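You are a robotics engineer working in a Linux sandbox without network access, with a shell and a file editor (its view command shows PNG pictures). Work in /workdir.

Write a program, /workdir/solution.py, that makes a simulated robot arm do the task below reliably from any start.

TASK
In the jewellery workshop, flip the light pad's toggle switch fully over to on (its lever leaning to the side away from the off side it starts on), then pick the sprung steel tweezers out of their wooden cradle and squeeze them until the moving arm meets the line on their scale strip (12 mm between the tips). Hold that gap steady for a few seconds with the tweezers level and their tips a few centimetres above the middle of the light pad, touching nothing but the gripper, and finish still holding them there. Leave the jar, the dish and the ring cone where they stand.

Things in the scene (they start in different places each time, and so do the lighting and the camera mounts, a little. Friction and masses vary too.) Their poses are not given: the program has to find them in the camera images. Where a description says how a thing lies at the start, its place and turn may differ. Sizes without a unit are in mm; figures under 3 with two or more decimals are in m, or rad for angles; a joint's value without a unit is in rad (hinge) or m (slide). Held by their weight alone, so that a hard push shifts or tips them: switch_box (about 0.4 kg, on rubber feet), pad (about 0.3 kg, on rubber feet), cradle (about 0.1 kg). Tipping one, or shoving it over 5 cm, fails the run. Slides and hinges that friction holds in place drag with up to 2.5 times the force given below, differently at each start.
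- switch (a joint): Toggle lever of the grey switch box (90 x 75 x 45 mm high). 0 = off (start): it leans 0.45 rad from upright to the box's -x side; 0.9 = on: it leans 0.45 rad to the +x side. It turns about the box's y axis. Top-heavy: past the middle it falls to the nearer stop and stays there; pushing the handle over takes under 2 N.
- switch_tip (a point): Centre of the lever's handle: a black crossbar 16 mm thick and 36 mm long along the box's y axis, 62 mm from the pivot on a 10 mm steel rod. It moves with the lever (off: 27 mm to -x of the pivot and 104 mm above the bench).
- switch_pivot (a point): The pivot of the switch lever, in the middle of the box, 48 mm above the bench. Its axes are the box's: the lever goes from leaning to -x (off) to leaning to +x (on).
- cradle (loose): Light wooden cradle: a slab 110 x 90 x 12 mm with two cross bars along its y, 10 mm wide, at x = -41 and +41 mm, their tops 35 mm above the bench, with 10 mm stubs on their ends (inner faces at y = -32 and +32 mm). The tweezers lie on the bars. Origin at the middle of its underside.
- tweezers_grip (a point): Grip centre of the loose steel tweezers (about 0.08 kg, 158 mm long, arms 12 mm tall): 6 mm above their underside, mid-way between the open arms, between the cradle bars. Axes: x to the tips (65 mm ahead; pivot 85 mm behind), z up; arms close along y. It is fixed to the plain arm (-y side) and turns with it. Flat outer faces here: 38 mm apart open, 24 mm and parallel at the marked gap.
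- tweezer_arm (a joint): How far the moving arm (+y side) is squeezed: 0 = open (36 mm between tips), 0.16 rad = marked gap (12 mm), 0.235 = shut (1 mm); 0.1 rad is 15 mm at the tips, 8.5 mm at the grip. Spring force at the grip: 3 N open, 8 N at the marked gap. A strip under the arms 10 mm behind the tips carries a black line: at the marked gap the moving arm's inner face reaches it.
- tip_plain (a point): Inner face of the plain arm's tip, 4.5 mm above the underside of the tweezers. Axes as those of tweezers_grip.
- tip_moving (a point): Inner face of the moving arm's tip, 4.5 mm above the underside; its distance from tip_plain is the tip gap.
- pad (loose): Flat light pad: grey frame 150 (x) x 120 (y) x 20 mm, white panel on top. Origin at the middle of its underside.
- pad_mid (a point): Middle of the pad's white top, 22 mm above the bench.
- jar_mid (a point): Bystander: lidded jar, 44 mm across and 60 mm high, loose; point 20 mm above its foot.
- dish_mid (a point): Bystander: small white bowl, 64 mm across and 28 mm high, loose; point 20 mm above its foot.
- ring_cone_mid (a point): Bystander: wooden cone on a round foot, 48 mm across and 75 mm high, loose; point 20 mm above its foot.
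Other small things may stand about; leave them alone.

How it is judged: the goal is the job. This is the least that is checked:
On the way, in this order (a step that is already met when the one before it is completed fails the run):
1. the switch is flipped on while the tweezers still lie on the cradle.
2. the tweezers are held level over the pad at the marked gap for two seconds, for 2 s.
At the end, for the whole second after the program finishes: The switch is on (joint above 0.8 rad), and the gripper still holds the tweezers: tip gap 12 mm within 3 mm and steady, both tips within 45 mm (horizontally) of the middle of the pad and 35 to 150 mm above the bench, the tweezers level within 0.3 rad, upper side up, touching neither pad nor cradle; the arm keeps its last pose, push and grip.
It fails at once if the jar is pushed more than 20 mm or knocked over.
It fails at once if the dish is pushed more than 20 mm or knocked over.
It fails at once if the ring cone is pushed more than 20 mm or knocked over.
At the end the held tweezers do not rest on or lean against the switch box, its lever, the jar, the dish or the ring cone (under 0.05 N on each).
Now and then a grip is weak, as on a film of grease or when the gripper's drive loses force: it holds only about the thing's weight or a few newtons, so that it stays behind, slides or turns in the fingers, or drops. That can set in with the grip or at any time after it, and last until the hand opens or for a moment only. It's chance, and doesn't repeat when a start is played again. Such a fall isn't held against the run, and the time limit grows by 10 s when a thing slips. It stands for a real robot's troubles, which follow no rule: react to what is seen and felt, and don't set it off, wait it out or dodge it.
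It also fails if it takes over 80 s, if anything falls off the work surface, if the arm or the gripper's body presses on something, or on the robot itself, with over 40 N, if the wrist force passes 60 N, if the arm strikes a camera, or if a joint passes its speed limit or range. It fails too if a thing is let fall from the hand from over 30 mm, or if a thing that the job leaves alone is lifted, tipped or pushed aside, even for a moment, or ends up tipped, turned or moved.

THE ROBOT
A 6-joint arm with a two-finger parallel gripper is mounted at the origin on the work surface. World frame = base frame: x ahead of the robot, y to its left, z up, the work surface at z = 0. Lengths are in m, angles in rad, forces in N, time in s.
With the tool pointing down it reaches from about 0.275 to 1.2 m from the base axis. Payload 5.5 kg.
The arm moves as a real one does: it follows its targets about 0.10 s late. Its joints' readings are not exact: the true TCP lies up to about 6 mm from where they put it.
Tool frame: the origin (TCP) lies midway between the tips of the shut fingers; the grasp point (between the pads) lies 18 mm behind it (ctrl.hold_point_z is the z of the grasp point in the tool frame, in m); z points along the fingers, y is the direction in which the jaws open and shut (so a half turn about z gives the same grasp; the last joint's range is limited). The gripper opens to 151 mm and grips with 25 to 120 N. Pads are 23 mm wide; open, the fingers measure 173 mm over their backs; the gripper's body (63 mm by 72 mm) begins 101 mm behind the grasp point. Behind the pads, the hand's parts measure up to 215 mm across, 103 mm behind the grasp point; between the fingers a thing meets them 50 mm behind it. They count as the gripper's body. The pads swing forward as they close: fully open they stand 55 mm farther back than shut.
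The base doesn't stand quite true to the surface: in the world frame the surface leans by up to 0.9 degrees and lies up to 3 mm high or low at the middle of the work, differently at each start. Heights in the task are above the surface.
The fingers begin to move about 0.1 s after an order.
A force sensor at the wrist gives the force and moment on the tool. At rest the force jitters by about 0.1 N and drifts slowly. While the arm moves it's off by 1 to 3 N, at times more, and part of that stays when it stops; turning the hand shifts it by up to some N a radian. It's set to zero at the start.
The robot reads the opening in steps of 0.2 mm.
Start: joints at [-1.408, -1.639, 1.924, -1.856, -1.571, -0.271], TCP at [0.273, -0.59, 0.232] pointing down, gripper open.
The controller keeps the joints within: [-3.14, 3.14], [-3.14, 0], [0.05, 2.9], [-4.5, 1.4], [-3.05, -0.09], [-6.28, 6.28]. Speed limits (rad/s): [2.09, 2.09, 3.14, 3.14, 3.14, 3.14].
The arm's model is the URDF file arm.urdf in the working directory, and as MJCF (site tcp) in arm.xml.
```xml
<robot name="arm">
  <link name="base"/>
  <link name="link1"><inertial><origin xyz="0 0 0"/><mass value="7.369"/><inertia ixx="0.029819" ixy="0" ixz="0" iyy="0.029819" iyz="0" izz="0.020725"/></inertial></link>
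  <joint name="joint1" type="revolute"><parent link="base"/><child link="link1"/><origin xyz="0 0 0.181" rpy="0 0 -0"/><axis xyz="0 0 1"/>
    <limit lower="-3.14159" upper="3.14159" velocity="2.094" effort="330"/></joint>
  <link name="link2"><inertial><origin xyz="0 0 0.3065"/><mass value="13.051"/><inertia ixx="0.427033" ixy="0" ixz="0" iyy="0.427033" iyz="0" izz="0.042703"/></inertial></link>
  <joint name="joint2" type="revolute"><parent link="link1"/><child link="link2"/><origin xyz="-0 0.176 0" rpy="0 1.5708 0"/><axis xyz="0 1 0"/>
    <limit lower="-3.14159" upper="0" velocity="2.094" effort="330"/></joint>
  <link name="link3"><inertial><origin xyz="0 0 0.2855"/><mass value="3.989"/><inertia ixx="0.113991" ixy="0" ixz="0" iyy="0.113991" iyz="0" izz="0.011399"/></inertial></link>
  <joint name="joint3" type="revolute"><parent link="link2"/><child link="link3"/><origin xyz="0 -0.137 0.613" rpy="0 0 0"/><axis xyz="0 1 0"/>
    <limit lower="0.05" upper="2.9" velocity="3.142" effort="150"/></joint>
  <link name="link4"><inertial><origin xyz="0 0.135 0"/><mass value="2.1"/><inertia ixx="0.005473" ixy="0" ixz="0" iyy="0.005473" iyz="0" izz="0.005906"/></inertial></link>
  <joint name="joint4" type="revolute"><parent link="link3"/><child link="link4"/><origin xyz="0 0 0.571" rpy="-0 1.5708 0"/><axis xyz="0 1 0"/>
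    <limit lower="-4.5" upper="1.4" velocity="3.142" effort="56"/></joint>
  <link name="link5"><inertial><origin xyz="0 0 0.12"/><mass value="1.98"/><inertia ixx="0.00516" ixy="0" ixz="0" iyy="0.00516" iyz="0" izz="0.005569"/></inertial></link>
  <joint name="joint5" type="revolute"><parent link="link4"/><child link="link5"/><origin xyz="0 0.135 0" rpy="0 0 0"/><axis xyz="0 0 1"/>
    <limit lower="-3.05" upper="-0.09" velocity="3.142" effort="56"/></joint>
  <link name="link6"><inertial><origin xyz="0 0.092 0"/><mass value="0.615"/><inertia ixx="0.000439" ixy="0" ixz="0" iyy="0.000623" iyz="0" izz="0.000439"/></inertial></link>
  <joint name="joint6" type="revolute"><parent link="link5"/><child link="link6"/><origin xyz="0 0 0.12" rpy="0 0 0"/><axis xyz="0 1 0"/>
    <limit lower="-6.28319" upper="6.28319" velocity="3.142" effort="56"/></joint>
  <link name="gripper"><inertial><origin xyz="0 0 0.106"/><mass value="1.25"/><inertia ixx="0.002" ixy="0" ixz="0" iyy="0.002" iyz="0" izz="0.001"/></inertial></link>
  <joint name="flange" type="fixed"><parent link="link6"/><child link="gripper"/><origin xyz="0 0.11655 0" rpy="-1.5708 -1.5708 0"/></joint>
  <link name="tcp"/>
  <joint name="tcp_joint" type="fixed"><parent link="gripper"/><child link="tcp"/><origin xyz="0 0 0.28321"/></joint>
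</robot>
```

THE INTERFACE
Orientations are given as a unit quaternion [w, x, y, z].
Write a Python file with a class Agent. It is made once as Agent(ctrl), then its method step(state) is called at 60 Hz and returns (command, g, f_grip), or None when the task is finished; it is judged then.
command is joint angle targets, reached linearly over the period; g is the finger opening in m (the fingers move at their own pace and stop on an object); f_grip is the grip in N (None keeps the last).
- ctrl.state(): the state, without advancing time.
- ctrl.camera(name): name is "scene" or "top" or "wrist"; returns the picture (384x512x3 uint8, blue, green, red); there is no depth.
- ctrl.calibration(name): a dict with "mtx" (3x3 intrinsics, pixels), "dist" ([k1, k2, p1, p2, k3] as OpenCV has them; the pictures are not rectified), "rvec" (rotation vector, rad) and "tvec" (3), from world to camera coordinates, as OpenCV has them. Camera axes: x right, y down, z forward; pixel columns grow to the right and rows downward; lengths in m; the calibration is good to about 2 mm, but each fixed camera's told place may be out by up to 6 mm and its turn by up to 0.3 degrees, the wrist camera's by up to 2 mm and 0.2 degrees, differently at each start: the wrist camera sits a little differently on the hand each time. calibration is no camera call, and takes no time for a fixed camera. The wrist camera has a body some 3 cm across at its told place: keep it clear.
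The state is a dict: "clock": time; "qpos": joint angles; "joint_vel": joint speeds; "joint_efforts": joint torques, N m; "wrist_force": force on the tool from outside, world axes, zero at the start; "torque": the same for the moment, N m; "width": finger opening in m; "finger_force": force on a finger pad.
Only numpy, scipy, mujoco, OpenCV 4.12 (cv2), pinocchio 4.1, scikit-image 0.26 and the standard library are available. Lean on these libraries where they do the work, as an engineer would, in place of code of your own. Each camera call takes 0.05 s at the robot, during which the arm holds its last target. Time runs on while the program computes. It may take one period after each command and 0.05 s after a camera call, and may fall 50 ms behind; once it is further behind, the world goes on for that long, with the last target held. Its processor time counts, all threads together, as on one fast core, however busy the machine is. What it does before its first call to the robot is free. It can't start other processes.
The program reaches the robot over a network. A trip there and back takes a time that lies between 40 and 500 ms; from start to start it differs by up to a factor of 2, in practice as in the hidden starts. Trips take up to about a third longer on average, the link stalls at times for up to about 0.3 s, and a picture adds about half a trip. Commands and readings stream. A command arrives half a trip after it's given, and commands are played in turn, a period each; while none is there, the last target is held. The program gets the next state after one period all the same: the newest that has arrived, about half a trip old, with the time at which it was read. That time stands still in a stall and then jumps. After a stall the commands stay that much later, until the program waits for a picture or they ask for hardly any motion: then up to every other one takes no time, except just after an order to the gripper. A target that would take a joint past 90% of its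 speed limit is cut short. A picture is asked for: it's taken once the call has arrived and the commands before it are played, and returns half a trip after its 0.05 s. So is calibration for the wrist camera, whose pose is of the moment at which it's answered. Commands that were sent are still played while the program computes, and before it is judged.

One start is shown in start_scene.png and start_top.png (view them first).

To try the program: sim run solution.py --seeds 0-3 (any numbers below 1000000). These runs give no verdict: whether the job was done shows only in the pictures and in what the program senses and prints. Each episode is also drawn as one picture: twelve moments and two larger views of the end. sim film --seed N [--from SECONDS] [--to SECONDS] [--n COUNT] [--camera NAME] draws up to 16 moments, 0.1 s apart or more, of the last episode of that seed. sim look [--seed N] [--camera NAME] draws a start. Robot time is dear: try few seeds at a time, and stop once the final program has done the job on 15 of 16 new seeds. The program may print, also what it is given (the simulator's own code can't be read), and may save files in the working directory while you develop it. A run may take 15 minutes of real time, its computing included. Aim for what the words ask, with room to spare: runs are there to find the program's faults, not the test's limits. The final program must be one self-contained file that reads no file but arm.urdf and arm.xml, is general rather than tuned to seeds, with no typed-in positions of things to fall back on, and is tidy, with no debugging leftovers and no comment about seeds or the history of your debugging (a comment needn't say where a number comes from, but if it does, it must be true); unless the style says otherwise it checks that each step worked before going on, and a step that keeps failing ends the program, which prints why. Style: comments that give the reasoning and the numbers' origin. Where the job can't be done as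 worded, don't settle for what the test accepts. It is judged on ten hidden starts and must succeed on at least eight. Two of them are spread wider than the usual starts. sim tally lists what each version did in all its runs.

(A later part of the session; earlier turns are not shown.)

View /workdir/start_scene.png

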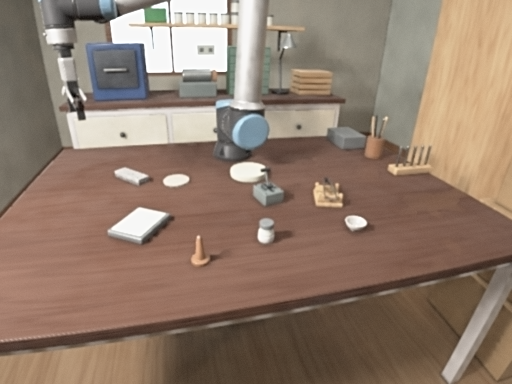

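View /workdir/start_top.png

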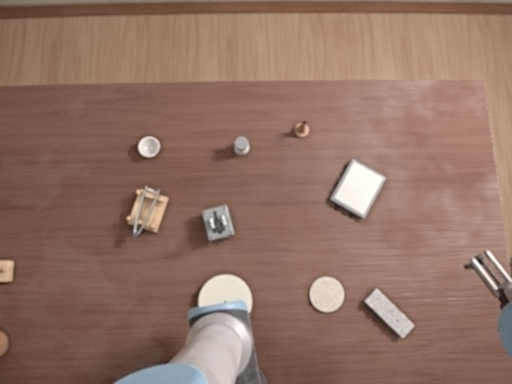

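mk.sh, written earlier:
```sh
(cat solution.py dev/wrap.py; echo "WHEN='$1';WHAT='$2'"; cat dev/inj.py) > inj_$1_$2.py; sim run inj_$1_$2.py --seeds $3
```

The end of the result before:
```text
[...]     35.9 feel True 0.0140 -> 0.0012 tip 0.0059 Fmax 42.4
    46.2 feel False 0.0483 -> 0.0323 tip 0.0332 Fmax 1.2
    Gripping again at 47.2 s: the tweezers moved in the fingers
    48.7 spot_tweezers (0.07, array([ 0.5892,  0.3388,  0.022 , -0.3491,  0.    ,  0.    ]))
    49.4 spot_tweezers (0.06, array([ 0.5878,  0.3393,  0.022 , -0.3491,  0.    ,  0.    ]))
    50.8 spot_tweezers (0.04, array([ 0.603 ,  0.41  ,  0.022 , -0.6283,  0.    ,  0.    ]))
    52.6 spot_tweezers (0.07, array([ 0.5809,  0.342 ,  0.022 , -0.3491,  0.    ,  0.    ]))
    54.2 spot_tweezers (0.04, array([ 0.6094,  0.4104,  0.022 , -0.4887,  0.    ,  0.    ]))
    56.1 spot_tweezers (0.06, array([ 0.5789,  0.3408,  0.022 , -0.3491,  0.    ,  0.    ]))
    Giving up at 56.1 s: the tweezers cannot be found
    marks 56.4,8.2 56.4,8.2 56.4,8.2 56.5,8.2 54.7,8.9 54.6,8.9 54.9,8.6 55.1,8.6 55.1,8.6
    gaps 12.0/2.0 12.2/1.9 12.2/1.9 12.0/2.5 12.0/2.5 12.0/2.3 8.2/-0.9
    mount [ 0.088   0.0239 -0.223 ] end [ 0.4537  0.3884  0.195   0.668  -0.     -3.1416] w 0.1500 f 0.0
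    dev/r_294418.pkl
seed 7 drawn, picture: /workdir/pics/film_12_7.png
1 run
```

```bash
cd /workdir; sed -i 's/+.033/+.038/' dev/inj.py; python dev/show.py 294418:14,15,16,17,18,19,20,21,22; python - <<'E'
import sys,pickle; sys.path.insert(0,'.')
from solution import *
A=Arm();R,C,L=pickle.load(open('dev/r_294418.pkl','rb'))
for st,q,g in L:
    if 35.0<st['clock']<36.1: print('%.3f meas %.2f cmd %.2f F %.1f'%(st['clock'],A.forward(st['qpos'])[2,3]*1e3,A.forward(q)[2,3]*1e3,st['wrist_force'][2]))
E
```

View /workdir/m.png

```text
35.017 meas 5.69 cmd 4.27 F -0.0
35.050 meas 5.49 cmd 4.19 F 0.1
35.067 meas 5.38 cmd 3.99 F -0.1
35.092 meas 5.22 cmd 3.88 F 0.1
35.108 meas 5.11 cmd 3.72 F 0.2
35.117 meas 5.08 cmd 3.61 F 0.1
35.133 meas 4.97 cmd 3.58 F -0.1
35.150 meas 4.88 cmd 3.47 F 0.1
35.175 meas 4.73 cmd 3.38 F 0.1
35.192 meas 4.63 cmd 3.23 F -0.2
35.192 meas 4.63 cmd 3.13 F -0.2
35.208 meas 4.54 cmd 3.13 F -0.3
35.225 meas 4.44 cmd 3.04 F -0.2
35.250 meas 4.30 cmd 2.94 F -0.1
35.267 meas 4.18 cmd 2.80 F -0.3
35.275 meas 4.13 cmd 2.68 F -0.1
35.292 meas 4.01 cmd 2.63 F 0.1
35.308 meas 3.88 cmd 2.51 F -0.0
35.333 meas 3.73 cmd 2.38 F -0.0
35.350 meas 3.61 cmd 2.23 F -0.0
35.367 meas 3.51 cmd 2.11 F -0.1
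35.383 meas 3.41 cmd 2.01 F 0.2
35.400 meas 3.30 cmd 1.91 F 0.1
35.417 meas 3.22 cmd 1.80 F 0.2
35.433 meas 3.10 cmd 1.72 F 0.0
35.450 meas 3.02 cmd 1.60 F 0.0
35.467 meas 2.92 cmd 1.52 F 0.1
35.483 meas 2.83 cmd 1.42 F -0.1
35.500 meas 2.74 cmd 1.33 F 0.0
35.517 meas 2.65 cmd 1.24 F 0.0
35.525 meas 2.60 cmd 1.15 F -0.0
35.542 meas 2.48 cmd 1.10 F 0.1
35.558 meas 2.38 cmd 0.98 F 0.0
35.583 meas 2.19 cmd 0.88 F -0.1
35.600 meas 2.10 cmd 0.69 F -0.0
35.617 meas 1.99 cmd 0.60 F 0.1
35.633 meas 1.88 cmd 0.49 F 0.0
35.658 meas 1.74 cmd 0.38 F 0.1
35.675 meas 1.65 cmd 0.24 F -0.0
35.692 meas 1.54 cmd 0.15 F -0.0
35.708 meas 1.44 cmd 0.04 F -0.1
35.725 meas 1.36 cmd -0.06 F 1.9
35.725 meas 1.36 cmd -0.14 F 1.9
35.742 meas 1.30 cmd -0.14 F 5.6
35.758 meas 1.24 cmd -0.20 F 9.4
35.783 meas 1.18 cmd -0.18 F 15.5
35.800 meas 1.14 cmd -0.09 F 19.1
35.808 meas 1.12 cmd 0.10 F 20.8
35.825 meas 1.09 cmd 0.37 F 24.4
35.842 meas 1.06 cmd 0.67 F 28.2
35.867 meas 1.01 cmd 0.94 F 33.1
35.883 meas 0.99 cmd 1.13 F 36.3
35.908 meas 0.94 cmd 1.23 F 39.8
35.925 meas 0.95 cmd 1.24 F 41.5
35.933 meas 0.94 cmd 1.29 F 42.3
35.950 meas 0.92 cmd 1.54 F 43.3
35.967 meas 0.92 cmd 2.06 F 43.1
35.967 meas 0.92 cmd 2.79 F 43.1
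35.983 meas 0.97 cmd 3.60 F 41.5
36.000 meas 0.99 cmd 4.33 F 37.6
36.033 meas 1.11 cmd 4.85 F 25.0
36.058 meas 1.19 cmd 5.10 F 15.1
36.075 meas 1.25 cmd 5.15 F 10.5
36.083 meas 1.25 cmd 5.15 F 8.5
```

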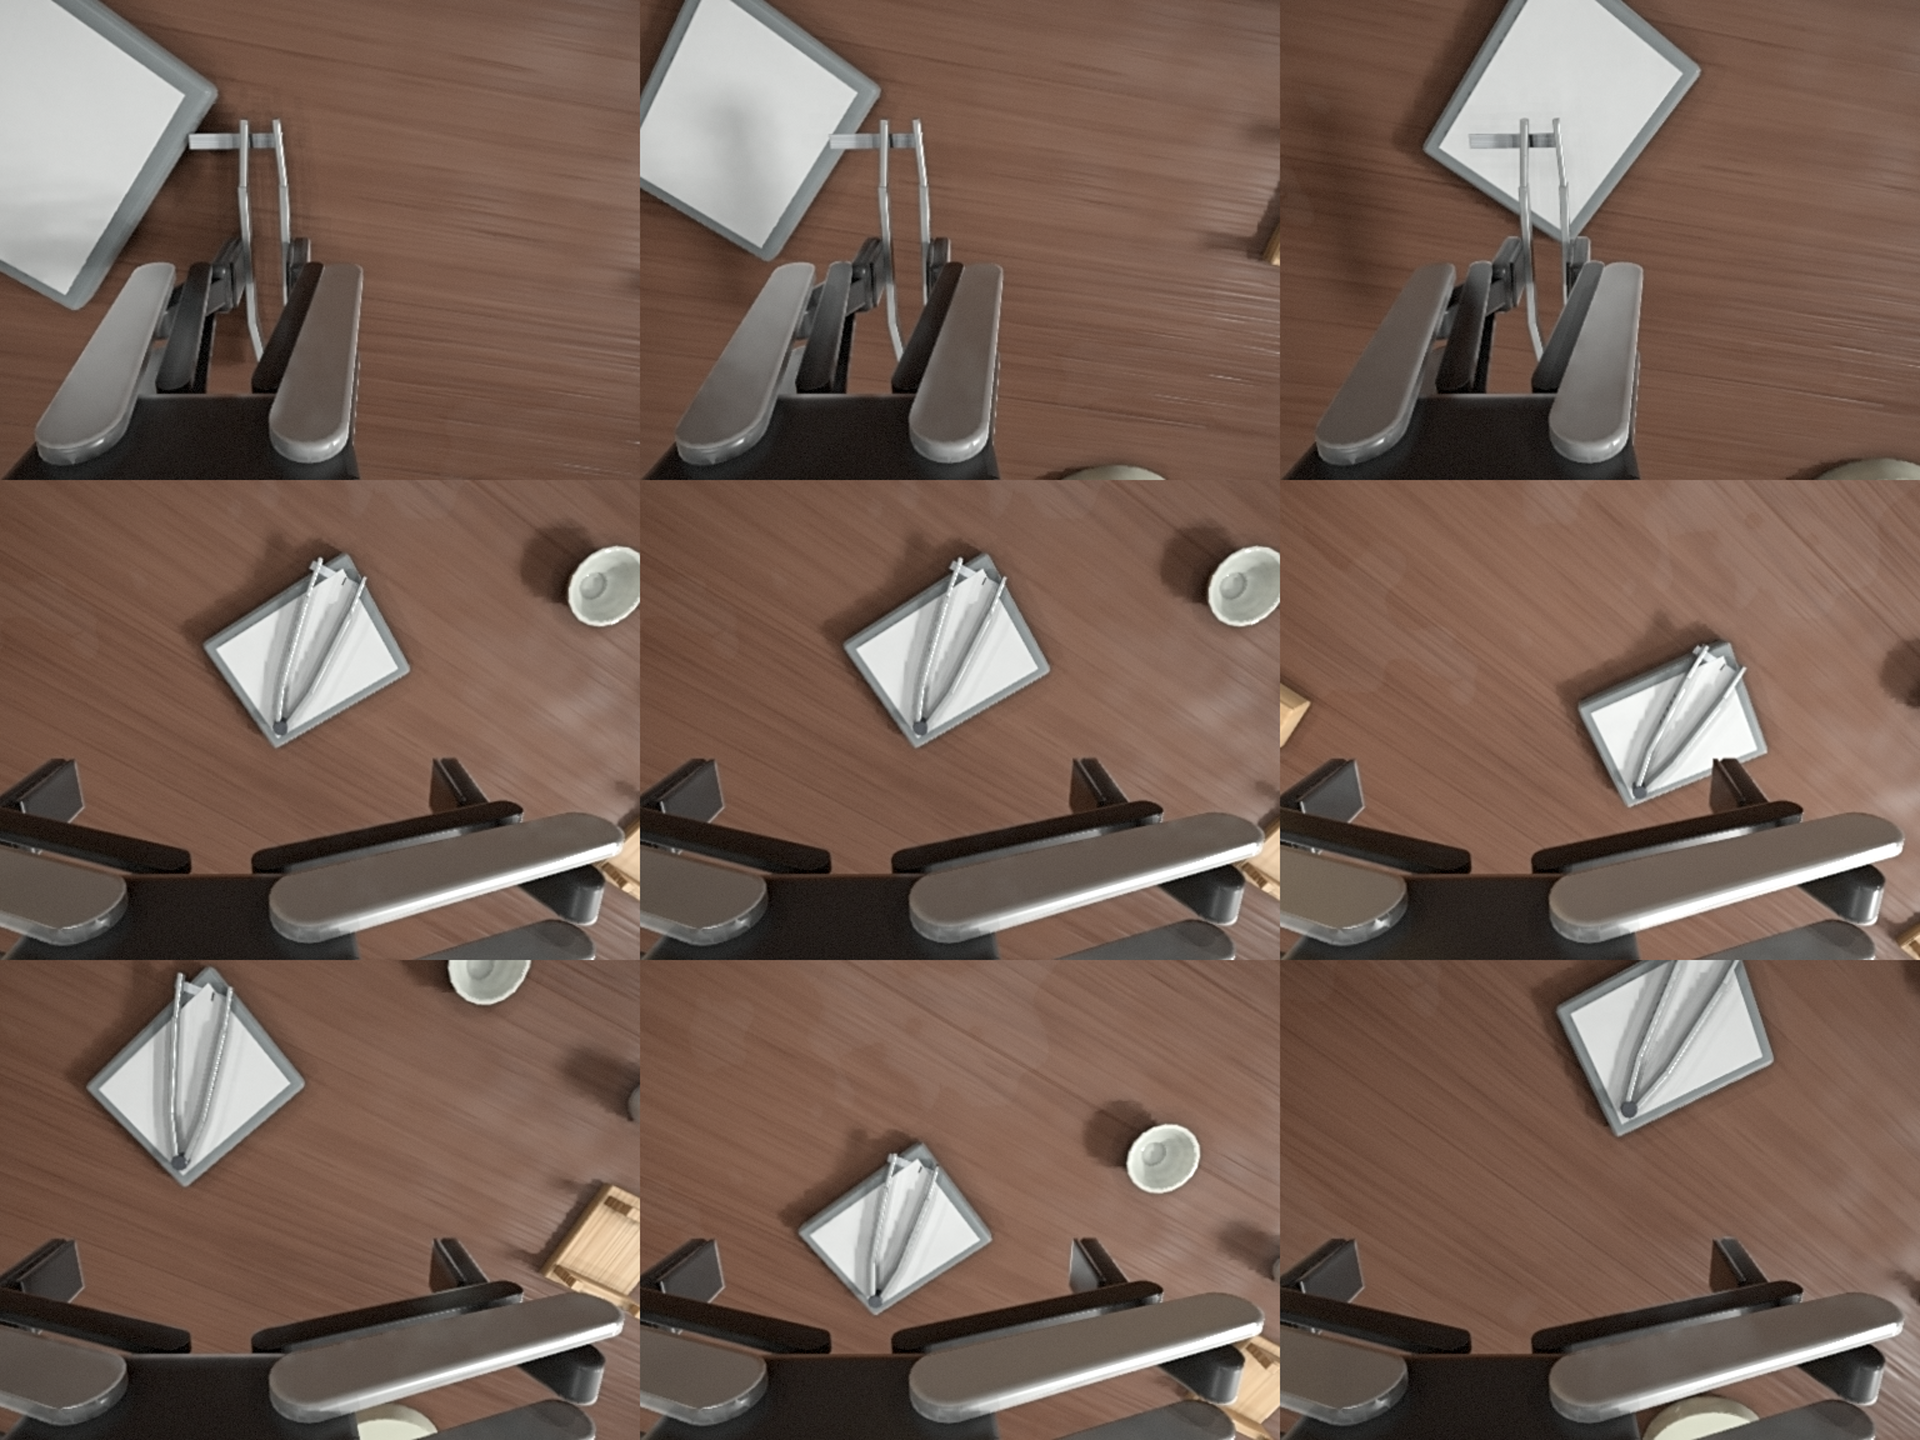

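```bash
cd /workdir; cat > dev/t6.py <<'E'
import sys,pickle,glob,time; sys.path.insert(0,'.')
from solution import *
rows=[]
def add(v,T,hx=.1):
    lab,g=v.plan(T@pose((-.01,0,.005)),hx,.04,.0004)
    L=lab[...,0]; hp=np.abs(L-gaussian_filter1d(L,1.0/.4,axis=1))
    ch=[np.clip(lab[...,0]*2.55,0,255),np.clip(128+lab[...,1]*20,0,255),np.clip(128-lab[...,2]*20,0,255),np.clip(gaussian_filter1d(hp,1.2/.4,axis=1)*50,0,255),np.clip(steel_response(lab,.0004)*400,0,255)]
    rows.append(np.vstack([c.T for c in ch]).astype('u1'))
R,C,L=pickle.load(open('dev/r_294418.pkl','rb'))
add(View(*R[20]),pose((.5965,.3855,.031),.233))
c=[c for c in C if c[0]=='find_tips'][-1];add(View(*R[c[1][0]]),c[2][0])
R,C,L=pickle.load(open('dev/r_316412.pkl','rb'))
c=[c for c in C if c[0]=='fit_tweezers'][-1];add(View(*R[c[1][0]]),c[3][0])
P2=pickle.load(open('dev/p2.pkl','rb'))[0];d=P2[8];add(View(d['im'],d['cal'],camera_pose(d['cal'])),pose((.5118,.2939,.03),.152))
cv2.imwrite('m.png',np.hstack(rows))
E
python dev/t6.py
```

View /workdir/m.png

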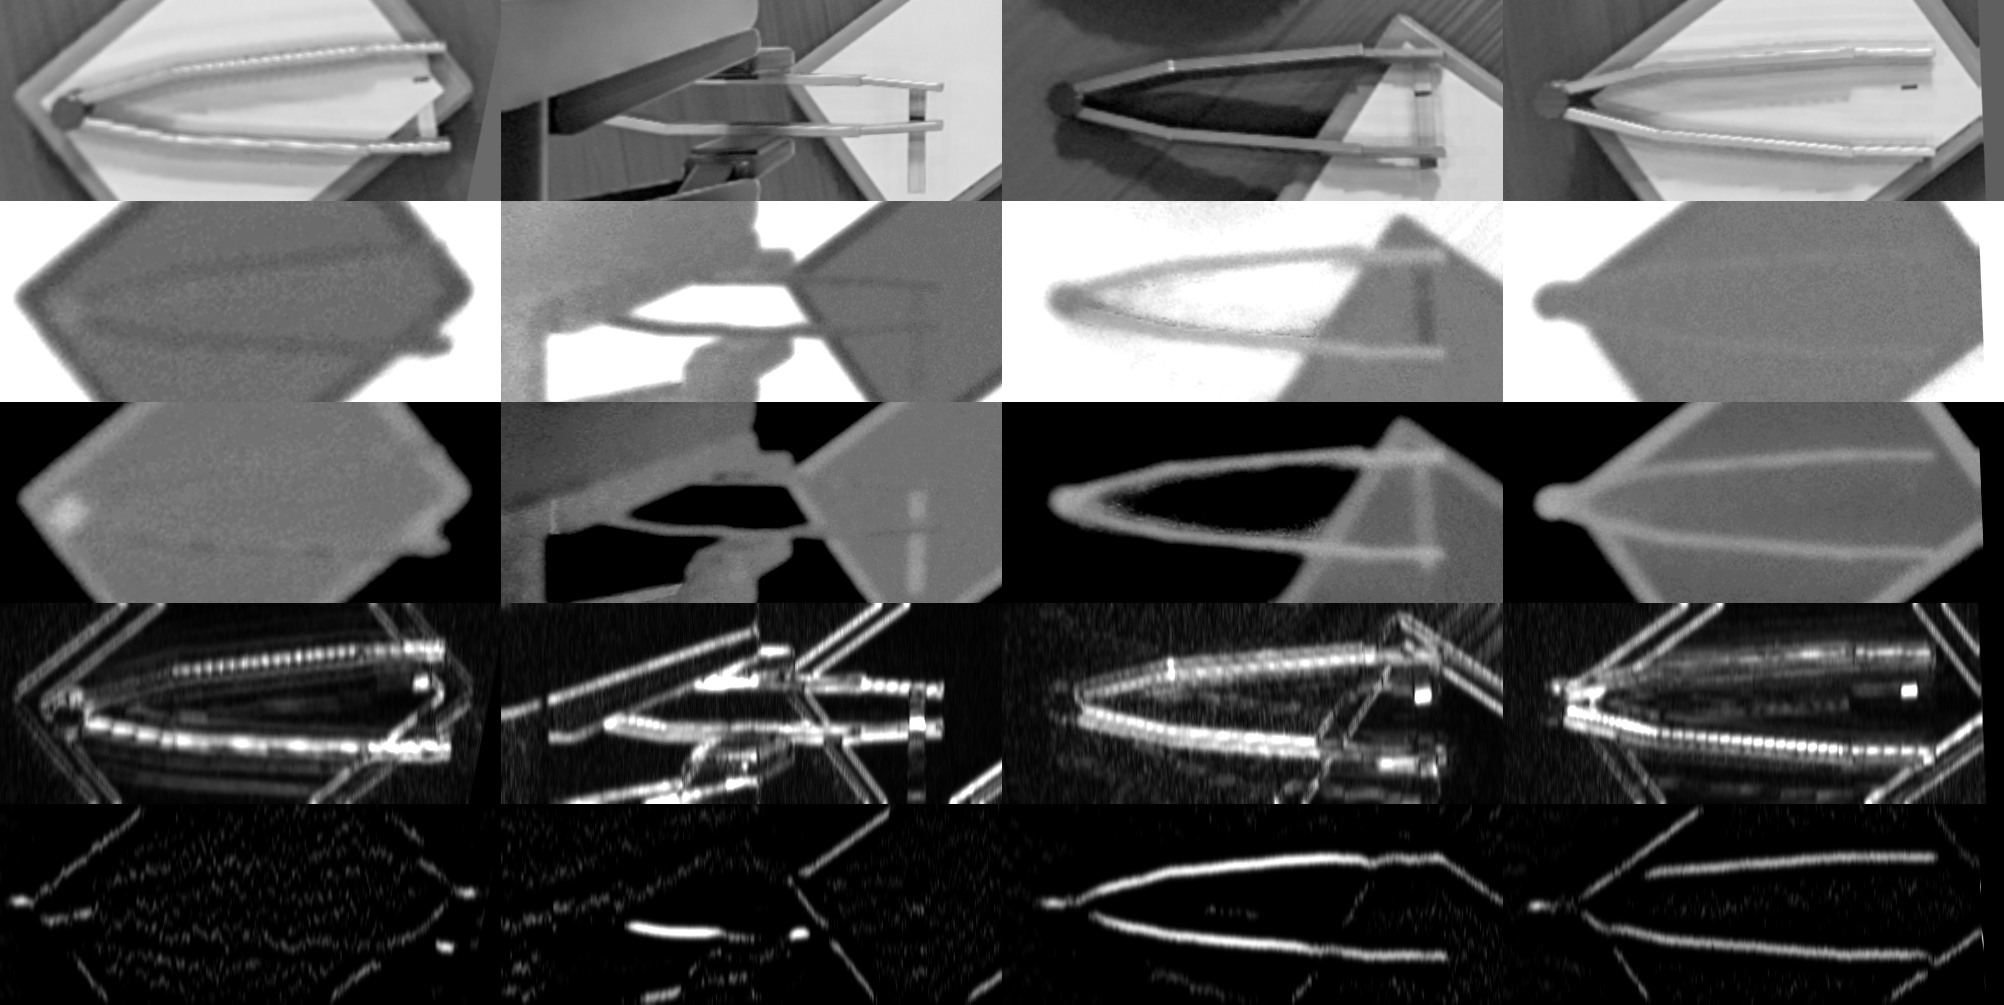

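```bash
cd /workdir; PYTHONPATH=dev python - <<'E'
from ed import Ed
with Ed() as e:
    e.between("def steel_response","def search_across",'''def steel_response(lab, step=PROFILE_STEP):
    """Along axis 1: a grey stripe about as wide as an arm of the tweezers.

    Steel is less yellow than the bench or cradle on both its sides, a cue that shadows do not
    upset. On the white pad that cue fails in some lights, and the arms' sharp edges and glints
    stand in for it.
    """
    def smooth(image, sigma):
        return gaussian_filter1d(image, sigma / step, axis=1)

    reach, colour = round(4.5 * MM / step), chroma(lab)
    yellow = smooth(lab[..., 2], 0.5 * MM)
    padded = np.pad(yellow, ((0, 0), (reach, reach)), mode="edge")
    contrast = np.maximum(np.minimum(padded[:, :-2 * reach], padded[:, 2 * reach:]) - yellow, 0)
    detail = smooth(np.abs(lab[..., 0] - smooth(lab[..., 0], MM)), MM)
    return smooth(contrast / (contrast + 2) * np.exp(-(colour / 14) ** 2)
                  + 0.5 * detail / (detail + 2) * np.exp(-(colour / 5) ** 2), MM)


''')
    e.between("def find_mark","def find_clutter",'''def find_mark(view, held, expected, reach):
    """The likeliest place of the scale's black line near an expected one, and its contrast.

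    Places are in the tweezers' frame; `reach` is how far to search along x and y.
    """
    step, flank = 0.2 * MM, 8
    lab, grid = view.plan(held @ pose(expected), reach[0] + 3 * MM, reach[1] + 3 * MM, step)
    light = cv2.blur(lab[..., 0], (3, 25))          # the line is about 6 mm long and 1 mm wide
    beside = np.minimum(np.roll(light, flank, axis=1), np.roll(light, -flank, axis=1))
    score = (beside - light) / (beside + 10) * (cv2.blur(chroma(lab), (15, 25)) < 10)
    score[np.any(np.abs(grid[..., :2]) > reach, axis=-1)] = 0
    return expected + grid[peak_of(score)], score.max()


def find_gap(view, held):
    """The gap between the tips of held tweezers, from the arms' thin front ends."""
    points, normals = tweezers_outline(MARKED_ANGLE, np.arange(35, 64, 2) * MM)
    offset, _ = search_across(view, apply(held, points), normals @ held[:3, :3].T,
                              steel_response, 5 * MM)
    moving, plain = np.median(np.split(offset, 2), axis=1)
    return 2 * ARM_LINE[-1, 1] - TIP_THICKNESS + moving - plain


''')
    e.between("    def trouble_seen","    def grip_is_sound",'''    def trouble_seen(self, view):
        """What a wrist picture shows to be wrong with the grip, or None.

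        The camera sits 24 mm to one side, so a turn of 0.15 rad between the pads shifts the black
        line sideways by about 1.5 mm. A slide shifts it lengthways.
        """
        held, wide, narrow = self.hand() @ self.held, (7 * MM, 4 * MM), (4 * MM, MM)
        faintest = 0.15             # the line's contrast is 0.3 to 0.7, depending on the light
        if self.mark is None:
            self.mark, contrast = find_mark(view, held, MARK, wide)
            if contrast < faintest:
                return "the scale's line is out of sight"
            # From here on the finger opening vouches for the gap.
            gap = find_gap(view, held)
            return f"the tips are {gap / MM:.1f} mm apart" if abs(gap - MARKED_GAP) > 3 * MM else None
        in_place, nearby = (find_mark(view, held, self.mark, reach)[1] for reach in (narrow, wide))
        return "the tweezers moved in the fingers" if in_place < max(faintest, 0.6 * nearby) else None

''')
    e("self.first_seen = None      # where their black line and their tips showed when gripped","self.mark = None            # where their black line showed when they were gripped")
    e("self.held, self.first_seen, self.trouble = held","self.held, self.mark, self.trouble = held")
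    e("""6 N stands clear of the sensor's 3 N error in motion. The target leads the latest reading
        by 1.5 mm at most, so however late the readings come, a contact (about 14 N/mm, measured
        on the pad) peaks near 30 N.""","""The target leads the latest reading by 0.9 mm at most, so however late the readings come,
        a contact (about 30 N/mm, measured on the bench) peaks near 30 N. At this crawl the force
        sensor errs by well under the 4 N that counts as a touch.""")
    e("reached + 1.5 * MM","reached + 0.9 * MM")
    e("> 6.0:","> 4.0:")
    e("hand_at(x, 10 * MM), speed=0.08","hand_at(x, 7 * MM), speed=0.08")
    e("self.feel_forward(10 * MM + depth)","self.feel_forward(7 * MM + depth)")
    e("gap = min(16 * MM,","gap = min(13 * MM,")
    e("lowest + 3 * MM","lowest + 5 * MM")
s=open('dev/wrap.py').read()
s=s.replace("tr('find_tips',None)","tr('find_gap',None)")
i=s.index("            M=[");j=s.index("            print('mount'")
s=s[:i]+"""            print('marks',' '.join('%.1f,%.1f:%.2f'%(*(c[3][0][:2]*1e3),c[3][1]) for c in CALLS if c[0]=='find_mark' and c[2][2][1]>.003)); print('gaps',' '.join('%.1f'%(c[3]*1e3) for c in CALLS if c[0]=='find_gap'))
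"""+s[j:].replace("'mount',s.mount[:3,3],","")
open('dev/wrap.py','w').write(s)
E
cat > dev/t5.py <<'E'
import sys,pickle,glob,time; sys.path.insert(0,'.')
from solution import *
np.set_printoptions(precision=4,suppress=True,linewidth=200)
def sh(T): return None if T is None else np.r_[T[:3,3],Rotation.from_matrix(T[:3,:3]).as_euler('ZYX')]
for f in sorted(glob.glob('dev/r_*')):
    R,C,L=pickle.load(open(f,'rb'));print(f);n=0;o=[]
    def V(i,hide=False):
        v=View(*R[i])
        if hide:
            H=v.camera@np.linalg.inv(np.linalg.inv(Arm().forward(L[0][1]))@camera_pose(R[1][1]))
            for c in OPEN_HAND: v.hide(apply(H,c))
        return v
    for name,ii,a,r in C:
        if name=='spot_tweezers':
            v=V(ii[0],1)
            s,T=spot_tweezers(v,*a);print('spot',round(float(s),2),sh(T),'decoy',[round(float(spot_tweezers(v,T[:3,3]+o,.06)[0]),2) for o in ((0,.13,0),(0,-.13,0))])
        if name=='fit_tweezers': T,s=fit_tweezers([V(i,1) for i in ii],*a);print('fit',sh(T),round(s,2),'was',sh(r[0]))
        if name in('find_gap','find_tips'):
            m,s=find_mark(V(ii[0]),a[0],MARK,(.007,.004));o.append('%.1f,%.1f:%.2f g%.1f'%(m[0]*1e3,m[1]*1e3,s,find_gap(V(ii[0]),*a)*1e3))
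    print(' | '.join(o))
R,C,L=pickle.load(open('dev/r_294418.pkl','rb'));s,T=spot_tweezers(V(18,1),(.59,.38,.022),.11);T,q=fit_tweezers([V(18,1),V(20,1)],T);print(sh(T),q)
V=lambda d:View(d['im'],d['cal'],camera_pose(d['cal']));P2=pickle.load(open('dev/p2.pkl','rb'))[0]
s,T=spot_tweezers(V(P2[8]),(.5,.29,.028),.04);T,q=fit_tweezers([V(P2[8]),V(P2[9])],T);print(s,sh(T),q)
E
python dev/t5.py
```

```text
dev/r_294418.pkl
spot 0.59 [ 0.6034 -0.0546  0.041   0.0698  0.      0.    ] decoy [0.03, 0.08]
fit [ 0.6018 -0.0555  0.041   0.0507 -0.0072 -0.0148] 0.96 was [ 0.6016 -0.0555  0.041   0.0513 -0.0047 -0.0128]
spot 0.66 [0.5557 0.2599 0.022  0.2094 0.     0.    ] decoy [0.1, 0.05]
fit [ 0.5501  0.2573  0.0086  0.1741 -0.0108 -0.0167] 1.0 was [ 0.5501  0.2574  0.0087  0.1741 -0.0118 -0.0151]
spot 0.25 [0.6037 0.3878 0.022  0.2094 0.     0.    ] decoy [0.09, 0.12]
spot 0.25 [0.6037 0.3878 0.022  0.2094 0.     0.    ] decoy [0.1, 0.12]
spot 0.26 [0.5956 0.3841 0.022  0.2094 0.     0.    ] decoy [0.08, 0.09]
spot 0.29 [0.5988 0.3872 0.022  0.2094 0.     0.    ] decoy [0.1, 0.11]
spot 0.16 [0.6239 0.3917 0.022  0.2094 0.     0.    ] decoy [0.07, 0.1]
spot 0.26 [0.597  0.3852 0.022  0.2094 0.     0.    ] decoy [0.09, 0.12]
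56.4,8.1:0.48 g12.0 | 56.6,8.1:0.49 g12.2 | 56.6,8.1:0.46 g12.5 | 54.4,8.9:0.29 g12.0 | 54.4,8.5:0.49 g12.2 | 54.6,8.5:0.52 g12.0 | 55.0,8.5:0.55 g13.5
dev/r_312283.pkl
spot 0.68 [ 0.547 -0.247  0.041  0.     0.     0.   ] decoy [0.1, 0.03]
fit [ 0.5422 -0.2461  0.0365  0.0133 -0.0124 -0.0255] 0.96 was [ 0.5418 -0.246   0.0366  0.0132 -0.0079 -0.0126]
56.0,7.1:0.49 g13.0 | 56.2,7.1:0.50 g13.0 | 56.6,7.1:0.66 g12.8 | 56.8,6.9:0.63 g12.5 | 56.8,6.9:0.63 g12.5 | 56.6,6.9:0.63 g12.5 | 56.4,6.9:0.62 g12.5 | 56.4,6.9:0.62 g12.5 | 56.4,6.9:0.63 g12.5
dev/r_314303.pkl
spot 0.59 [ 0.5745  0.1001  0.041  -0.2793  0.      0.    ] decoy [0.11, 0.04]
fit [ 0.5731  0.1008  0.0398 -0.2541 -0.0022 -0.018 ] 0.98 was [ 0.5723  0.101   0.0398 -0.2547  0.0041 -0.0126]
57.4,6.3:0.52 g13.2 | 57.6,6.3:0.56 g13.2 | 57.4,6.5:0.54 g13.0 | 57.4,6.5:0.54 g13.0 | 57.4,6.5:0.54 g13.0 | 57.4,6.5:0.54 g13.0 | 57.4,6.5:0.55 g13.0 | 57.4,6.5:0.55 g13.0 | 57.4,6.5:0.54 g13.0
dev/r_316412.pkl
spot 0.64 [ 0.5046  0.2042  0.041  -0.2793  0.      0.    ] decoy [0.05, 0.11]
fit [ 0.5035  0.2028  0.0403 -0.2535  0.0048 -0.0086] 0.98 was [ 0.5036  0.2028  0.0405 -0.2517  0.0093 -0.0075]
spot 0.53 [ 0.3791  0.0805  0.022  -0.8378  0.      0.    ] decoy [0.14, 0.12]
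fit [ 0.3755  0.0839  0.0205 -0.779  -0.1565  0.1423] 0.99 was [ 0.3739  0.0851  0.0205 -0.7835 -0.1567  0.1141]
57.6,6.5:0.50 g12.0 | 57.4,6.5:0.50 g12.2 | 55.2,6.5:0.36 g12.2 | 56.6,6.9:0.44 g12.5 | 56.0,6.7:0.44 g12.2 | 56.2,6.7:0.45 g12.2 | 56.0,6.7:0.45 g12.2 | 55.8,6.9:0.44 g12.2 | 55.8,6.9:0.45 g12.2 | 56.0,6.9:0.45 g12.2 | 56.0,6.7:0.45 g12.2
dev/r_318038.pkl
spot 0.73 [ 0.6553  0.0003  0.041  -0.1396  0.      0.    ] decoy [0.09, 0.04]
fit [ 0.6541  0.0002  0.0393 -0.126   0.0124 -0.0174] 0.98 was [ 0.654   0.0002  0.0393 -0.1259  0.0142 -0.0199]
56.8,7.5:0.43 g12.2 | 56.8,7.5:0.43 g12.5 | 56.8,7.3:0.46 g12.2 | 56.6,7.5:0.41 g12.0 | 56.8,7.5:0.42 g12.0 | 56.8,7.5:0.42 g12.0 | 56.8,7.5:0.41 g12.0 | 56.8,7.5:0.41 g12.0 | 56.4,7.5:0.42 g12.0 | 56.8,7.5:0.42 g12.0
dev/r_321370.pkl
spot 0.54 [ 0.5916 -0.251   0.041  -0.2793  0.      0.    ] decoy [0.12, 0.07]
fit [ 0.5901 -0.2503  0.0393 -0.2463  0.0196 -0.0032] 1.0 was [ 0.5893 -0.2502  0.0393 -0.2461  0.0136 -0.0009]
57.0,8.3:0.46 g12.8 | 57.2,8.3:0.45 g12.8 | 57.6,8.5:0.31 g13.0 | 57.6,8.5:0.33 g13.0 | 57.4,8.5:0.31 g13.0 | 57.4,8.5:0.33 g13.0 | 57.4,8.5:0.33 g13.0 | 57.4,8.5:0.33 g13.0 | 57.6,8.5:0.33 g13.0
dev/r_356301.pkl
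spot 0.7 [0.5092 0.244  0.041  0.0698 0.     0.    ] decoy [0.04, 0.05]
fit [ 0.5089  0.2437  0.0439  0.0572  0.0124 -0.0164] 0.98 was [ 0.509   0.2436  0.0439  0.0572  0.0122 -0.0162]
57.4,6.7:0.44 g12.2 | 56.6,6.7:0.46 g12.2 | 56.6,6.7:0.49 g12.0 | 56.4,6.7:0.46 g11.8 | 56.4,6.7:0.47 g12.2 | 56.4,6.7:0.48 g12.0 | 56.2,6.7:0.47 g12.0 | 56.4,6.7:0.47 g12.0 | 56.4,6.7:0.47 g11.8 | 56.2,6.7:0.47 g12.0
[ 0.596   0.3881  0.0248  0.1942 -0.0098  0.4497] 0.8425925925925926
0.56219244 [0.5119 0.2938 0.0368 0.1532 0.0144 0.0711] 0.9166666666666666
```

```bash
cd /workdir; sed -i 's/if score < 0.14:        # they score 0.3 or more, other things under 0.1/if score < 0.17:        # they score 0.25 or more, other things 0.14 at most/' solution.py; sh dev/mk.sh hold pitch 7;  sh dev/mk.sh hold drop 6; sh dev/mk.sh carry drop 8
```

```text
seed 7: stopped at 46.08 s: the force at the wrist passed 60 N (46.08 s, 1.14 s of it while the program computed)
  peaks (forces smoothed over 0.04 s; joint_speed as a share of its limit): {'wrist_N': 60.63, 'joint_speed': 0.59}
  printed:
    4.7 find_rectangle [ 0.5814  0.3821  0.0255  2.6897 -0.     -0.    ]
    7.2 find_rectangle [ 0.6588 -0.2853  0.0443  0.0699 -0.      0.    ]
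    7.2 find_lean -0.47
    12.2 find_rectangle [ 0.6589 -0.2852  0.0436  0.0683 -0.     -0.    ]
    12.2 find_lean 0.44
    13.8 spot_tweezers (0.58, array([ 0.6034, -0.0546,  0.041 ,  0.0698,  0.    ,  0.    ]))
    16.3 fit_tweezers (array([ 0.6017, -0.0556,  0.041 ,  0.0509, -0.0049, -0.0162]), 0.95)
    inject 26.6417 [0.5097 0.3762 0.0625]
    37.7 feel False 0.0435 -> 0.0305 tip 0.0314 Fmax 2.6
    Gripping again at 38.6 s: the tweezers moved in the fingers
    40.2 spot_tweezers (0.24, array([0.6059, 0.3855, 0.022 , 0.0698, 0.    , 0.    ]))
    43.0 fit_tweezers (array([ 0.5896,  0.3852,  0.0198,  0.0957, -0.0654, -0.0203]), 0.71)
seed 7 drawn, picture: /workdir/pics/film_13_7.png
1 run
seed 6: ran (52.34 s, 1.18 s of it while the program computed)
  peaks (forces smoothed over 0.04 s; joint_speed as a share of its limit): {'wrist_N': 14.77, 'joint_speed': 0.59}
  printed:
    3.2 find_rectangle [ 0.6948 -0.039   0.0211  0.5183  0.     -0.    ]
    5.3 find_rectangle [ 0.4538 -0.2264  0.0494 -2.9541 -0.      0.    ]
    5.3 find_lean -0.45
    10.2 find_rectangle [ 0.4541 -0.2263  0.0488  0.1863  0.     -0.    ]
    10.2 find_lean 0.46
    12.6 spot_tweezers (0.7, array([0.5092, 0.244 , 0.041 , 0.0698, 0.    , 0.    ]))
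    15.6 fit_tweezers (array([ 0.5089,  0.2437,  0.044 ,  0.057 ,  0.0141, -0.012 ]), 0.98)
    inject 26.0083 [ 0.6229 -0.0422  0.0589]
    Gripping again at 28.4 s: the fingers gave way
    29.5 spot_tweezers (0.55, array([ 0.6227, -0.0756,  0.022 , -0.2094,  0.    ,  0.    ]))
    32.5 fit_tweezers (array([ 0.6189, -0.0742,  0.0247, -0.2032, -0.1596,  0.1829]), 0.91)
    39.5 feel True 0.0258 -> 0.0144 tip 0.0191 Fmax 12.7
    marks 56.4,6.7:0.43 56.4,6.7:0.45 56.4,6.7:0.47 56.6,6.7:0.44 54.4,7.1:0.45 54.0,7.1:0.49 54.2,7.3:0.48 54.0,7.3:0.46 53.8,7.1:0.45 53.8,7.1:0.45 53.8,7.1:0.45 53.8,7.1:0.45 53.8,7.1:0.44 53.8,7.1:0.44
    gaps 12.2 11.8
    end [ 0.6237 -0.0278  0.0669 -0.1561 -0.     -3.1416] w 0.0237 f 8.2
    dev/r_356301.pkl
seed 6 drawn, picture: /workdir/pics/film_14_6.png
1 run
seed 8: ran (51.85 s, 1.11 s of it while the program computed)
  peaks (forces smoothed over 0.04 s; joint_speed as a share of its limit): {'wrist_N': 28.67, 'joint_speed': 0.59}
  printed:
    3.2 find_rectangle [ 0.56   -0.0567  0.0185 -0.3317  0.0001 -0.    ]
    5.1 find_rectangle [ 0.5152  0.3822  0.0462  0.6629 -0.      0.    ]
    5.1 find_lean -0.43
    10.1 find_rectangle [ 0.5152  0.3824  0.0451  0.6601 -0.      0.    ]
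    10.1 find_lean 0.45
    12.8 spot_tweezers (0.8, array([ 0.5115, -0.2263,  0.041 , -0.2094,  0.    ,  0.    ]))
    15.3 fit_tweezers (array([ 0.509 , -0.2257,  0.0396, -0.2135,  0.0161, -0.0284]), 0.97)
    inject 23.8083 [ 0.4962 -0.1388  0.1   ]
    Gripping again at 25.8 s: the fingers gave way
    27.1 spot_tweezers (0.69, array([ 0.4455, -0.0332,  0.022 , -0.1396,  0.    ,  0.    ]))
    30.1 fit_tweezers (array([ 0.4388, -0.032 ,  0.0176, -0.1175, -0.1393, -0.087 ]), 0.97)
    39.4 feel True 0.0189 -> 0.0006 tip 0.0053 Fmax 21.1
    marks 56.2,7.9:0.45 55.8,7.9:0.47 56.2,7.7:0.47 53.8,8.7:0.45 53.6,8.9:0.45 53.8,8.9:0.45 54.0,8.9:0.37 54.0,8.9:0.39 54.0,8.9:0.39 54.0,8.9:0.39 54.0,8.9:0.40 54.0,8.9:0.40
    gaps 11.8 11.5
    end [ 0.4884 -0.0495  0.0576 -0.1009 -0.      3.1416] w 0.0237 f 8.8
    dev/r_344454.pkl
seed 8 drawn, picture: /workdir/pics/film_15_8.png
1 run
```

```bash
cd /workdir; sim film --seed 7 --from 29 --to 46 --n 16 --camera wrist
```

```text
picture: /workdir/pics/part_3_7.png
```

View /workdir/pics/part_3_7.png

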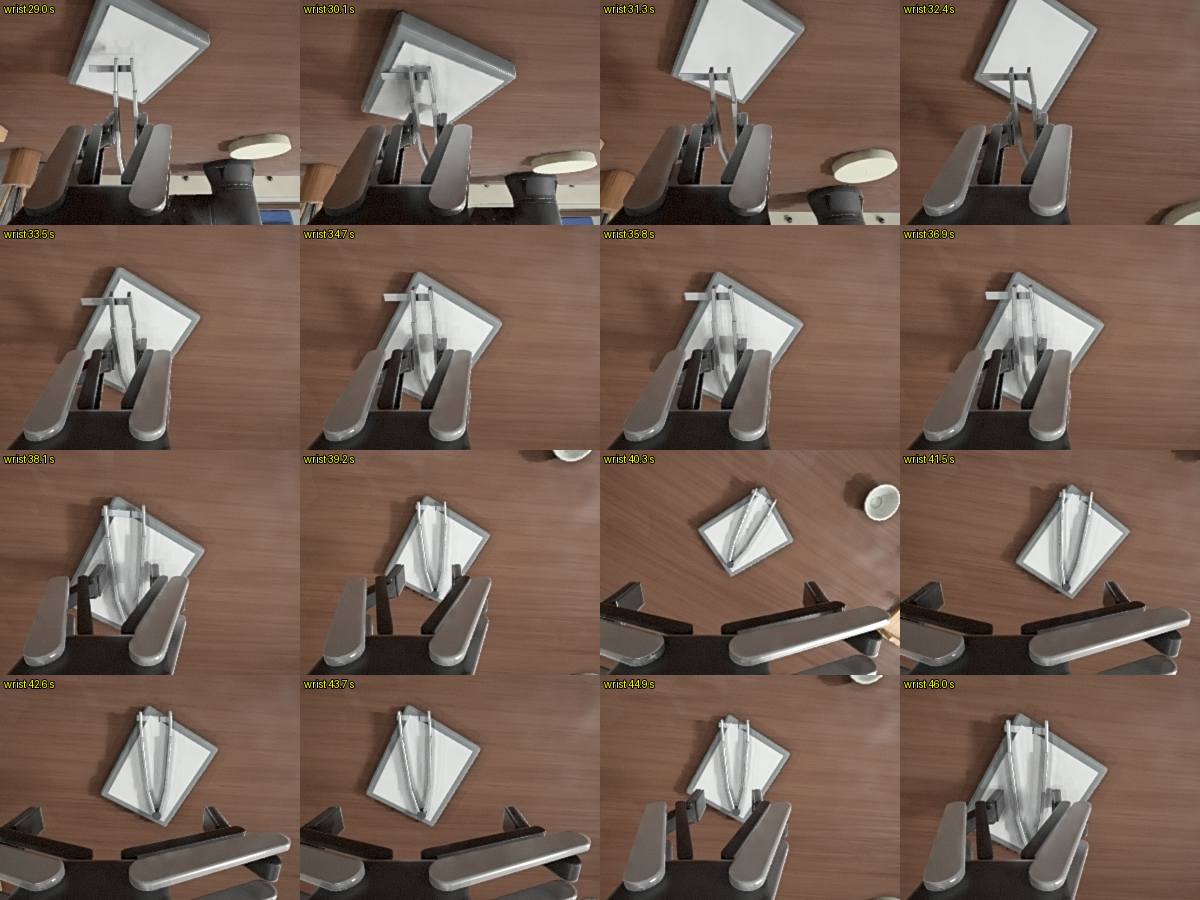

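```bash
cd /workdir; PYTHONPATH=dev python - <<'E'
from ed import Ed
with Ed() as e:
    e("least, reaches, tilt_sigma):","least, reaches, z_sigma, tilt_sigma):")
    e("""    Returns the pose and the share of outline points that found a peak within 1.2 pixels.
""","""    The sigmas say how far the start's height and levelness are trusted. Returns the pose and
    the share of outline points that found a peak within 1.2 pixels.
""")
    e.between("    first = Rotation.from_matrix(start","    def to_pose",'''    sigma = np.array([30 * MM, 30 * MM, z_sigma, 0.5, tilt_sigma, tilt_sigma / 2])
    x = np.zeros(6)

''')
    e("np.array([6, 4, 3]) * MM, 0.002)","np.array([6, 4, 3]) * MM, 15 * MM, 1e-4)")
    e.between("def fit_tweezers","def find_mark",'''def fit_tweezers(views, rough, flat):
    """Full pose of the open tweezers; if `flat`, they are known to lie level at the rough height."""
    sigmas = (0.01 * MM, 1e-4) if flat else (15 * MM, 0.2)
    return fit_outline(views, rough, tweezers_outline(), steel_response, 0.12,
                       np.array([8, 6, 4, 3, 3]) * MM, *sigmas)


''')
    e("""            # Open, the fingertips stand""","""            # With their centre of mass on the pad they lie flat on it. That fixes their height
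            # better than the pictures do, where glints against the white can cost 10 mm.
            flat = self.over_pad(apply(rough, (MASS_X, 0, 0)), margin=-8 * MM)
            if flat:
                rough = at_height(rough, self.pad[2, 3] + ARM_HALF_HEIGHT)
            # Open, the fingertips stand""")
    e("fit_tweezers(views, rough)\n            if","fit_tweezers(views, rough, flat)\n            if")
    e("""    def locate_tweezers""",'''    def over_pad(self, point, margin):
        local = apply(np.linalg.inv(self.pad), point)
        return bool(np.all(np.abs(local[:2]) < np.array(PAD_SIZE) / 2 + margin))

    def locate_tweezers''')
    e("""MARK = np.array([55, 6.5, -5]) * MM
""","""MARK = np.array([55, 6.5, -5]) * MM
MASS_X = -20 * MM           # the tweezers' centre of mass, roughly, from the wrist moment
""")
    e.between("# The wrist moment puts","GRIP_PLACES =",'''# Gripping 7 mm towards the centre of mass lessens the twist on the pads and still leaves 17 mm to
# the cradle's rear bar. The other places, also on the arms' flat faces, serve when something
# beside dropped tweezers blocks a finger.
''')
    e.between("            yield from self.move(hand_at(x, 35 * MM), speed=0.25)","                return\n            fingertips","""            # Feeling starts 8 mm or more above any surface: heights can be some 6 mm out.
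            start = 7 * MM
            if self.over_pad(hand_at(x, 0)[:3, 3], margin=45 * MM):
                start = max(start, self.pad[2, 3] + 12 * MM - hand_at(x, 0)[2, 3])
            yield from self.move(hand_at(x, start + 25 * MM), speed=0.25)
            yield from self.move(hand_at(x, start), speed=0.08)
            if not (yield from self.feel_forward(start + depth)):
""")
    e("yield from self.move(hand_at(x, 35 * MM), speed=0.15)","yield from self.move(hand_at(x, start + 25 * MM), speed=0.15)")
    e("range(15 * RATE)","range(20 * RATE)")
    e("self.held, (7 * MM, 4 * MM), (4 * MM, MM)","self.held, (10 * MM, 4 * MM), (4 * MM, MM)")
    e("""self.move(middle @ hand_down((-15 * MM, 0, 70 * MM)), speed=0.3)""","""self.move(middle @ hand_down((x - 25 * MM, 0, 70 * MM)), speed=0.3)""")
    e("middle @ hand_down((10 * MM, 0, lowest","middle @ hand_down((x, 0, lowest")
    e("""        middle = pose(self.pad[:3, 3], yaw)
        lowest""","""        middle, x = pose(self.pad[:3, 3], yaw), -MASS_X - self.held[0, 3]
        lowest""")
E
sed -i "s/st\['clock'\]>78 and not hasattr(s,'dumped')/st['clock']>78 and not hasattr(s,'dumped')/" dev/wrap.py
sh dev/mk.sh hold pitch 7;  sh dev/mk.sh hold fake 4; sh dev/mk.sh hold drop 9
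```

```text
seed 7: ran (70.48 s, 2.97 s of it while the program computed)
  peaks (forces smoothed over 0.04 s; joint_speed as a share of its limit): {'wrist_N': 4.91, 'joint_speed': 0.59}
  printed:
    4.7 find_rectangle [ 0.5815  0.3821  0.0255  2.6888 -0.     -0.    ]
    7.3 find_rectangle [ 0.6588 -0.2853  0.0442  0.0699 -0.     -0.    ]
    7.3 find_lean -0.47
    12.2 find_rectangle [ 0.6589 -0.2852  0.0437  0.0685 -0.     -0.    ]
    12.2 find_lean 0.44
    13.8 spot_tweezers (0.59, array([ 0.6034, -0.0546,  0.041 ,  0.0698,  0.    ,  0.    ]))
    16.2 fit_tweezers (array([ 0.6018, -0.0556,  0.0409,  0.0513, -0.0043, -0.022 ]), 0.96)
    inject 26.6417 [0.5097 0.3762 0.0625]
    37.8 feel False 0.0435 -> 0.0305 tip 0.0314 Fmax 2.8
    Gripping again at 38.6 s: the tweezers moved in the fingers
    40.2 spot_tweezers (0.24, array([0.6074, 0.3856, 0.022 , 0.0698, 0.    , 0.    ]))
    43.1 fit_tweezers (array([0.6124, 0.3863, 0.0315, 0.0752, 0.    , 0.    ]), 0.44)
    44.5 spot_tweezers (0.24, array([0.603 , 0.3838, 0.022 , 0.0698, 0.    , 0.    ]))
    47.4 fit_tweezers (array([0.6131, 0.3872, 0.0315, 0.0881, 0.    , 0.    ]), 0.41)
    48.8 spot_tweezers (0.26, array([0.6016, 0.3839, 0.022 , 0.0698, 0.    , 0.    ]))
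    51.7 fit_tweezers (array([ 0.6135,  0.3871,  0.0315,  0.0827,  0.    , -0.    ]), 0.45)
    53.0 spot_tweezers (0.2, array([ 0.5857,  0.3831,  0.022 , -2.8623,  0.    ,  0.    ]))
    58.1 fit_tweezers (array([ 0.5982,  0.3819,  0.0315, -2.8387, -0.    ,  0.    ]), 0.24)
    61.6 spot_tweezers (0.18, array([0.6225, 0.388 , 0.022 , 0.0698, 0.    , 0.    ]))
    64.5 fit_tweezers (array([0.6161, 0.3871, 0.0315, 0.087 , 0.    , 0.    ]), 0.34)
    65.8 spot_tweezers (0.25, array([0.6011, 0.3853, 0.022 , 0.0698, 0.    , 0.    ]))
    68.8 fit_tweezers (array([ 0.6107,  0.3864,  0.0315,  0.0837, -0.    ,  0.    ]), 0.43)
    Giving up at 68.8 s: the tweezers cannot be found
    marks 56.4,8.1:0.48 56.2,8.1:0.48 56.2,8.1:0.45 56.2,7.9:0.56 46.8,12.1:0.45
    gaps 12.0
    end [ 0.5677  0.3619  0.1065  0.0698  0.     -3.1416] w 0.1500 f 0.0
    dev/r_294418.pkl
seed 7 drawn, picture: /workdir/pics/film_16_7.png
1 run
seed 4: ran (56.52 s, 1.16 s of it while the program computed)
  peaks (forces smoothed over 0.04 s; joint_speed as a share of its limit): {'wrist_N': 17.47, 'joint_speed': 0.57}
  printed:
    2.2 find_rectangle [ 0.5696 -0.3512  0.021   0.043   0.     -0.    ]
    5.0 find_rectangle [ 0.6426  0.222   0.0379  2.5498 -0.     -0.    ]
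    5.0 find_lean -0.49
    10.0 find_rectangle [ 0.6424  0.2225  0.0422 -0.5883  0.      0.    ]
    10.0 find_lean 0.45
    11.8 spot_tweezers (0.73, array([ 0.6568,  0.0001,  0.041 , -0.1396,  0.    ,  0.    ]))
    14.4 fit_tweezers (array([ 0.6542,  0.0002,  0.0393, -0.1259,  0.0126, -0.0203]), 0.98)
    inject 24.9083 [ 0.4984 -0.3403  0.0587]
    31.9 feel True 0.0390 -> 0.0263 tip 0.0272 Fmax 7.3
    Gripping again at 32.9 s: fake
    34.6 spot_tweezers (0.49, array([ 0.5895, -0.3528,  0.022 , -0.1396,  0.    ,  0.    ]))
    37.5 fit_tweezers (array([ 0.5918, -0.3533,  0.027 , -0.1495,  0.    , -0.    ]), 0.97)
    43.9 feel True 0.0330 -> 0.0224 tip 0.0271 Fmax 12.0
    marks 56.4,7.5:0.43 56.4,7.5:0.43 57.0,7.3:0.46 56.4,7.5:0.41 56.6,7.5:0.42 54.6,7.7:0.44 54.2,7.7:0.47 54.6,7.7:0.47 54.6,7.5:0.45 54.6,7.5:0.45 54.6,7.5:0.45 54.6,7.5:0.45 54.6,7.5:0.45 54.6,7.5:0.45 54.6,7.5:0.45
    gaps 12.2 12.0
    end [ 0.4984 -0.3403  0.0717 -0.1525  0.      3.1416] w 0.0237 f 8.3
    dev/r_318038.pkl
seed 4 drawn, picture: /workdir/pics/film_17_4.png
1 run
seed 9: stopped at 80.00 s: out of time (80.0 s, 1.57 s of it while the program computed)
  peaks (forces smoothed over 0.04 s; joint_speed as a share of its limit): {'wrist_N': 10.5, 'joint_speed': 0.58}
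  printed:
    5.2 find_rectangle [ 0.4796  0.3914  0.0166  2.7297 -0.     -0.    ]
    8.2 find_rectangle [ 0.5706 -0.3346  0.0459  0.0265 -0.      0.    ]
    8.2 find_lean -0.45
    13.1 find_rectangle [ 0.5708 -0.3345  0.0454  0.0238 -0.      0.    ]
    13.1 find_lean 0.46
    15.0 spot_tweezers (0.63, array([ 0.6306, -0.0631,  0.041 ,  0.6283,  0.    ,  0.    ]))
    17.9 fit_tweezers (array([ 0.6268, -0.0642,  0.0391,  0.6229,  0.0108, -0.0018]), 0.99)
    inject 29.2 [0.4195 0.3517 0.0539]
    Gripping again at 31.5 s: the fingers gave way
    32.7 spot_tweezers (0.58, array([0.441 , 0.3197, 0.022 , 0.4887, 0.    , 0.    ]))
    35.7 fit_tweezers (array([ 0.4369,  0.3177,  0.0178,  0.4959, -0.1573,  0.1346]), 0.98)
    45.6 feel True 0.0282 -> 0.0084 tip 0.0131 Fmax 8.0
    55.7 feel False 0.0263 -> 0.0136 tip 0.0145 Fmax 3.6
    Gripping again at 56.7 s: the tweezers moved in the fingers
    58.4 spot_tweezers (0.74, array([0.4421, 0.3205, 0.022 , 0.4887, 0.    , 0.    ]))
    61.4 fit_tweezers (array([ 0.4372,  0.3175,  0.0179,  0.4904, -0.1498,  0.129 ]), 0.99)
    71.2 feel True 0.0283 -> 0.0086 tip 0.0133 Fmax 7.5
    marks 58.6,5.9:0.36 58.0,5.9:0.35 57.0,5.9:0.27 57.0,5.9:0.21 56.2,6.1:0.20 56.4,6.1:0.21 55.4,6.1:0.14 55.6,6.5:0.17 56.2,6.3:0.23 55.6,6.5:0.18 55.0,6.3:0.22
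    gaps 12.0 11.5 11.2
    end [ 0.4159  0.3579  0.0636  0.4845 -0.     -3.1416] w 0.0236 f 8.1
    dev/r_328905.pkl
seed 9 drawn, picture: /workdir/pics/film_18_9.png
1 run
```

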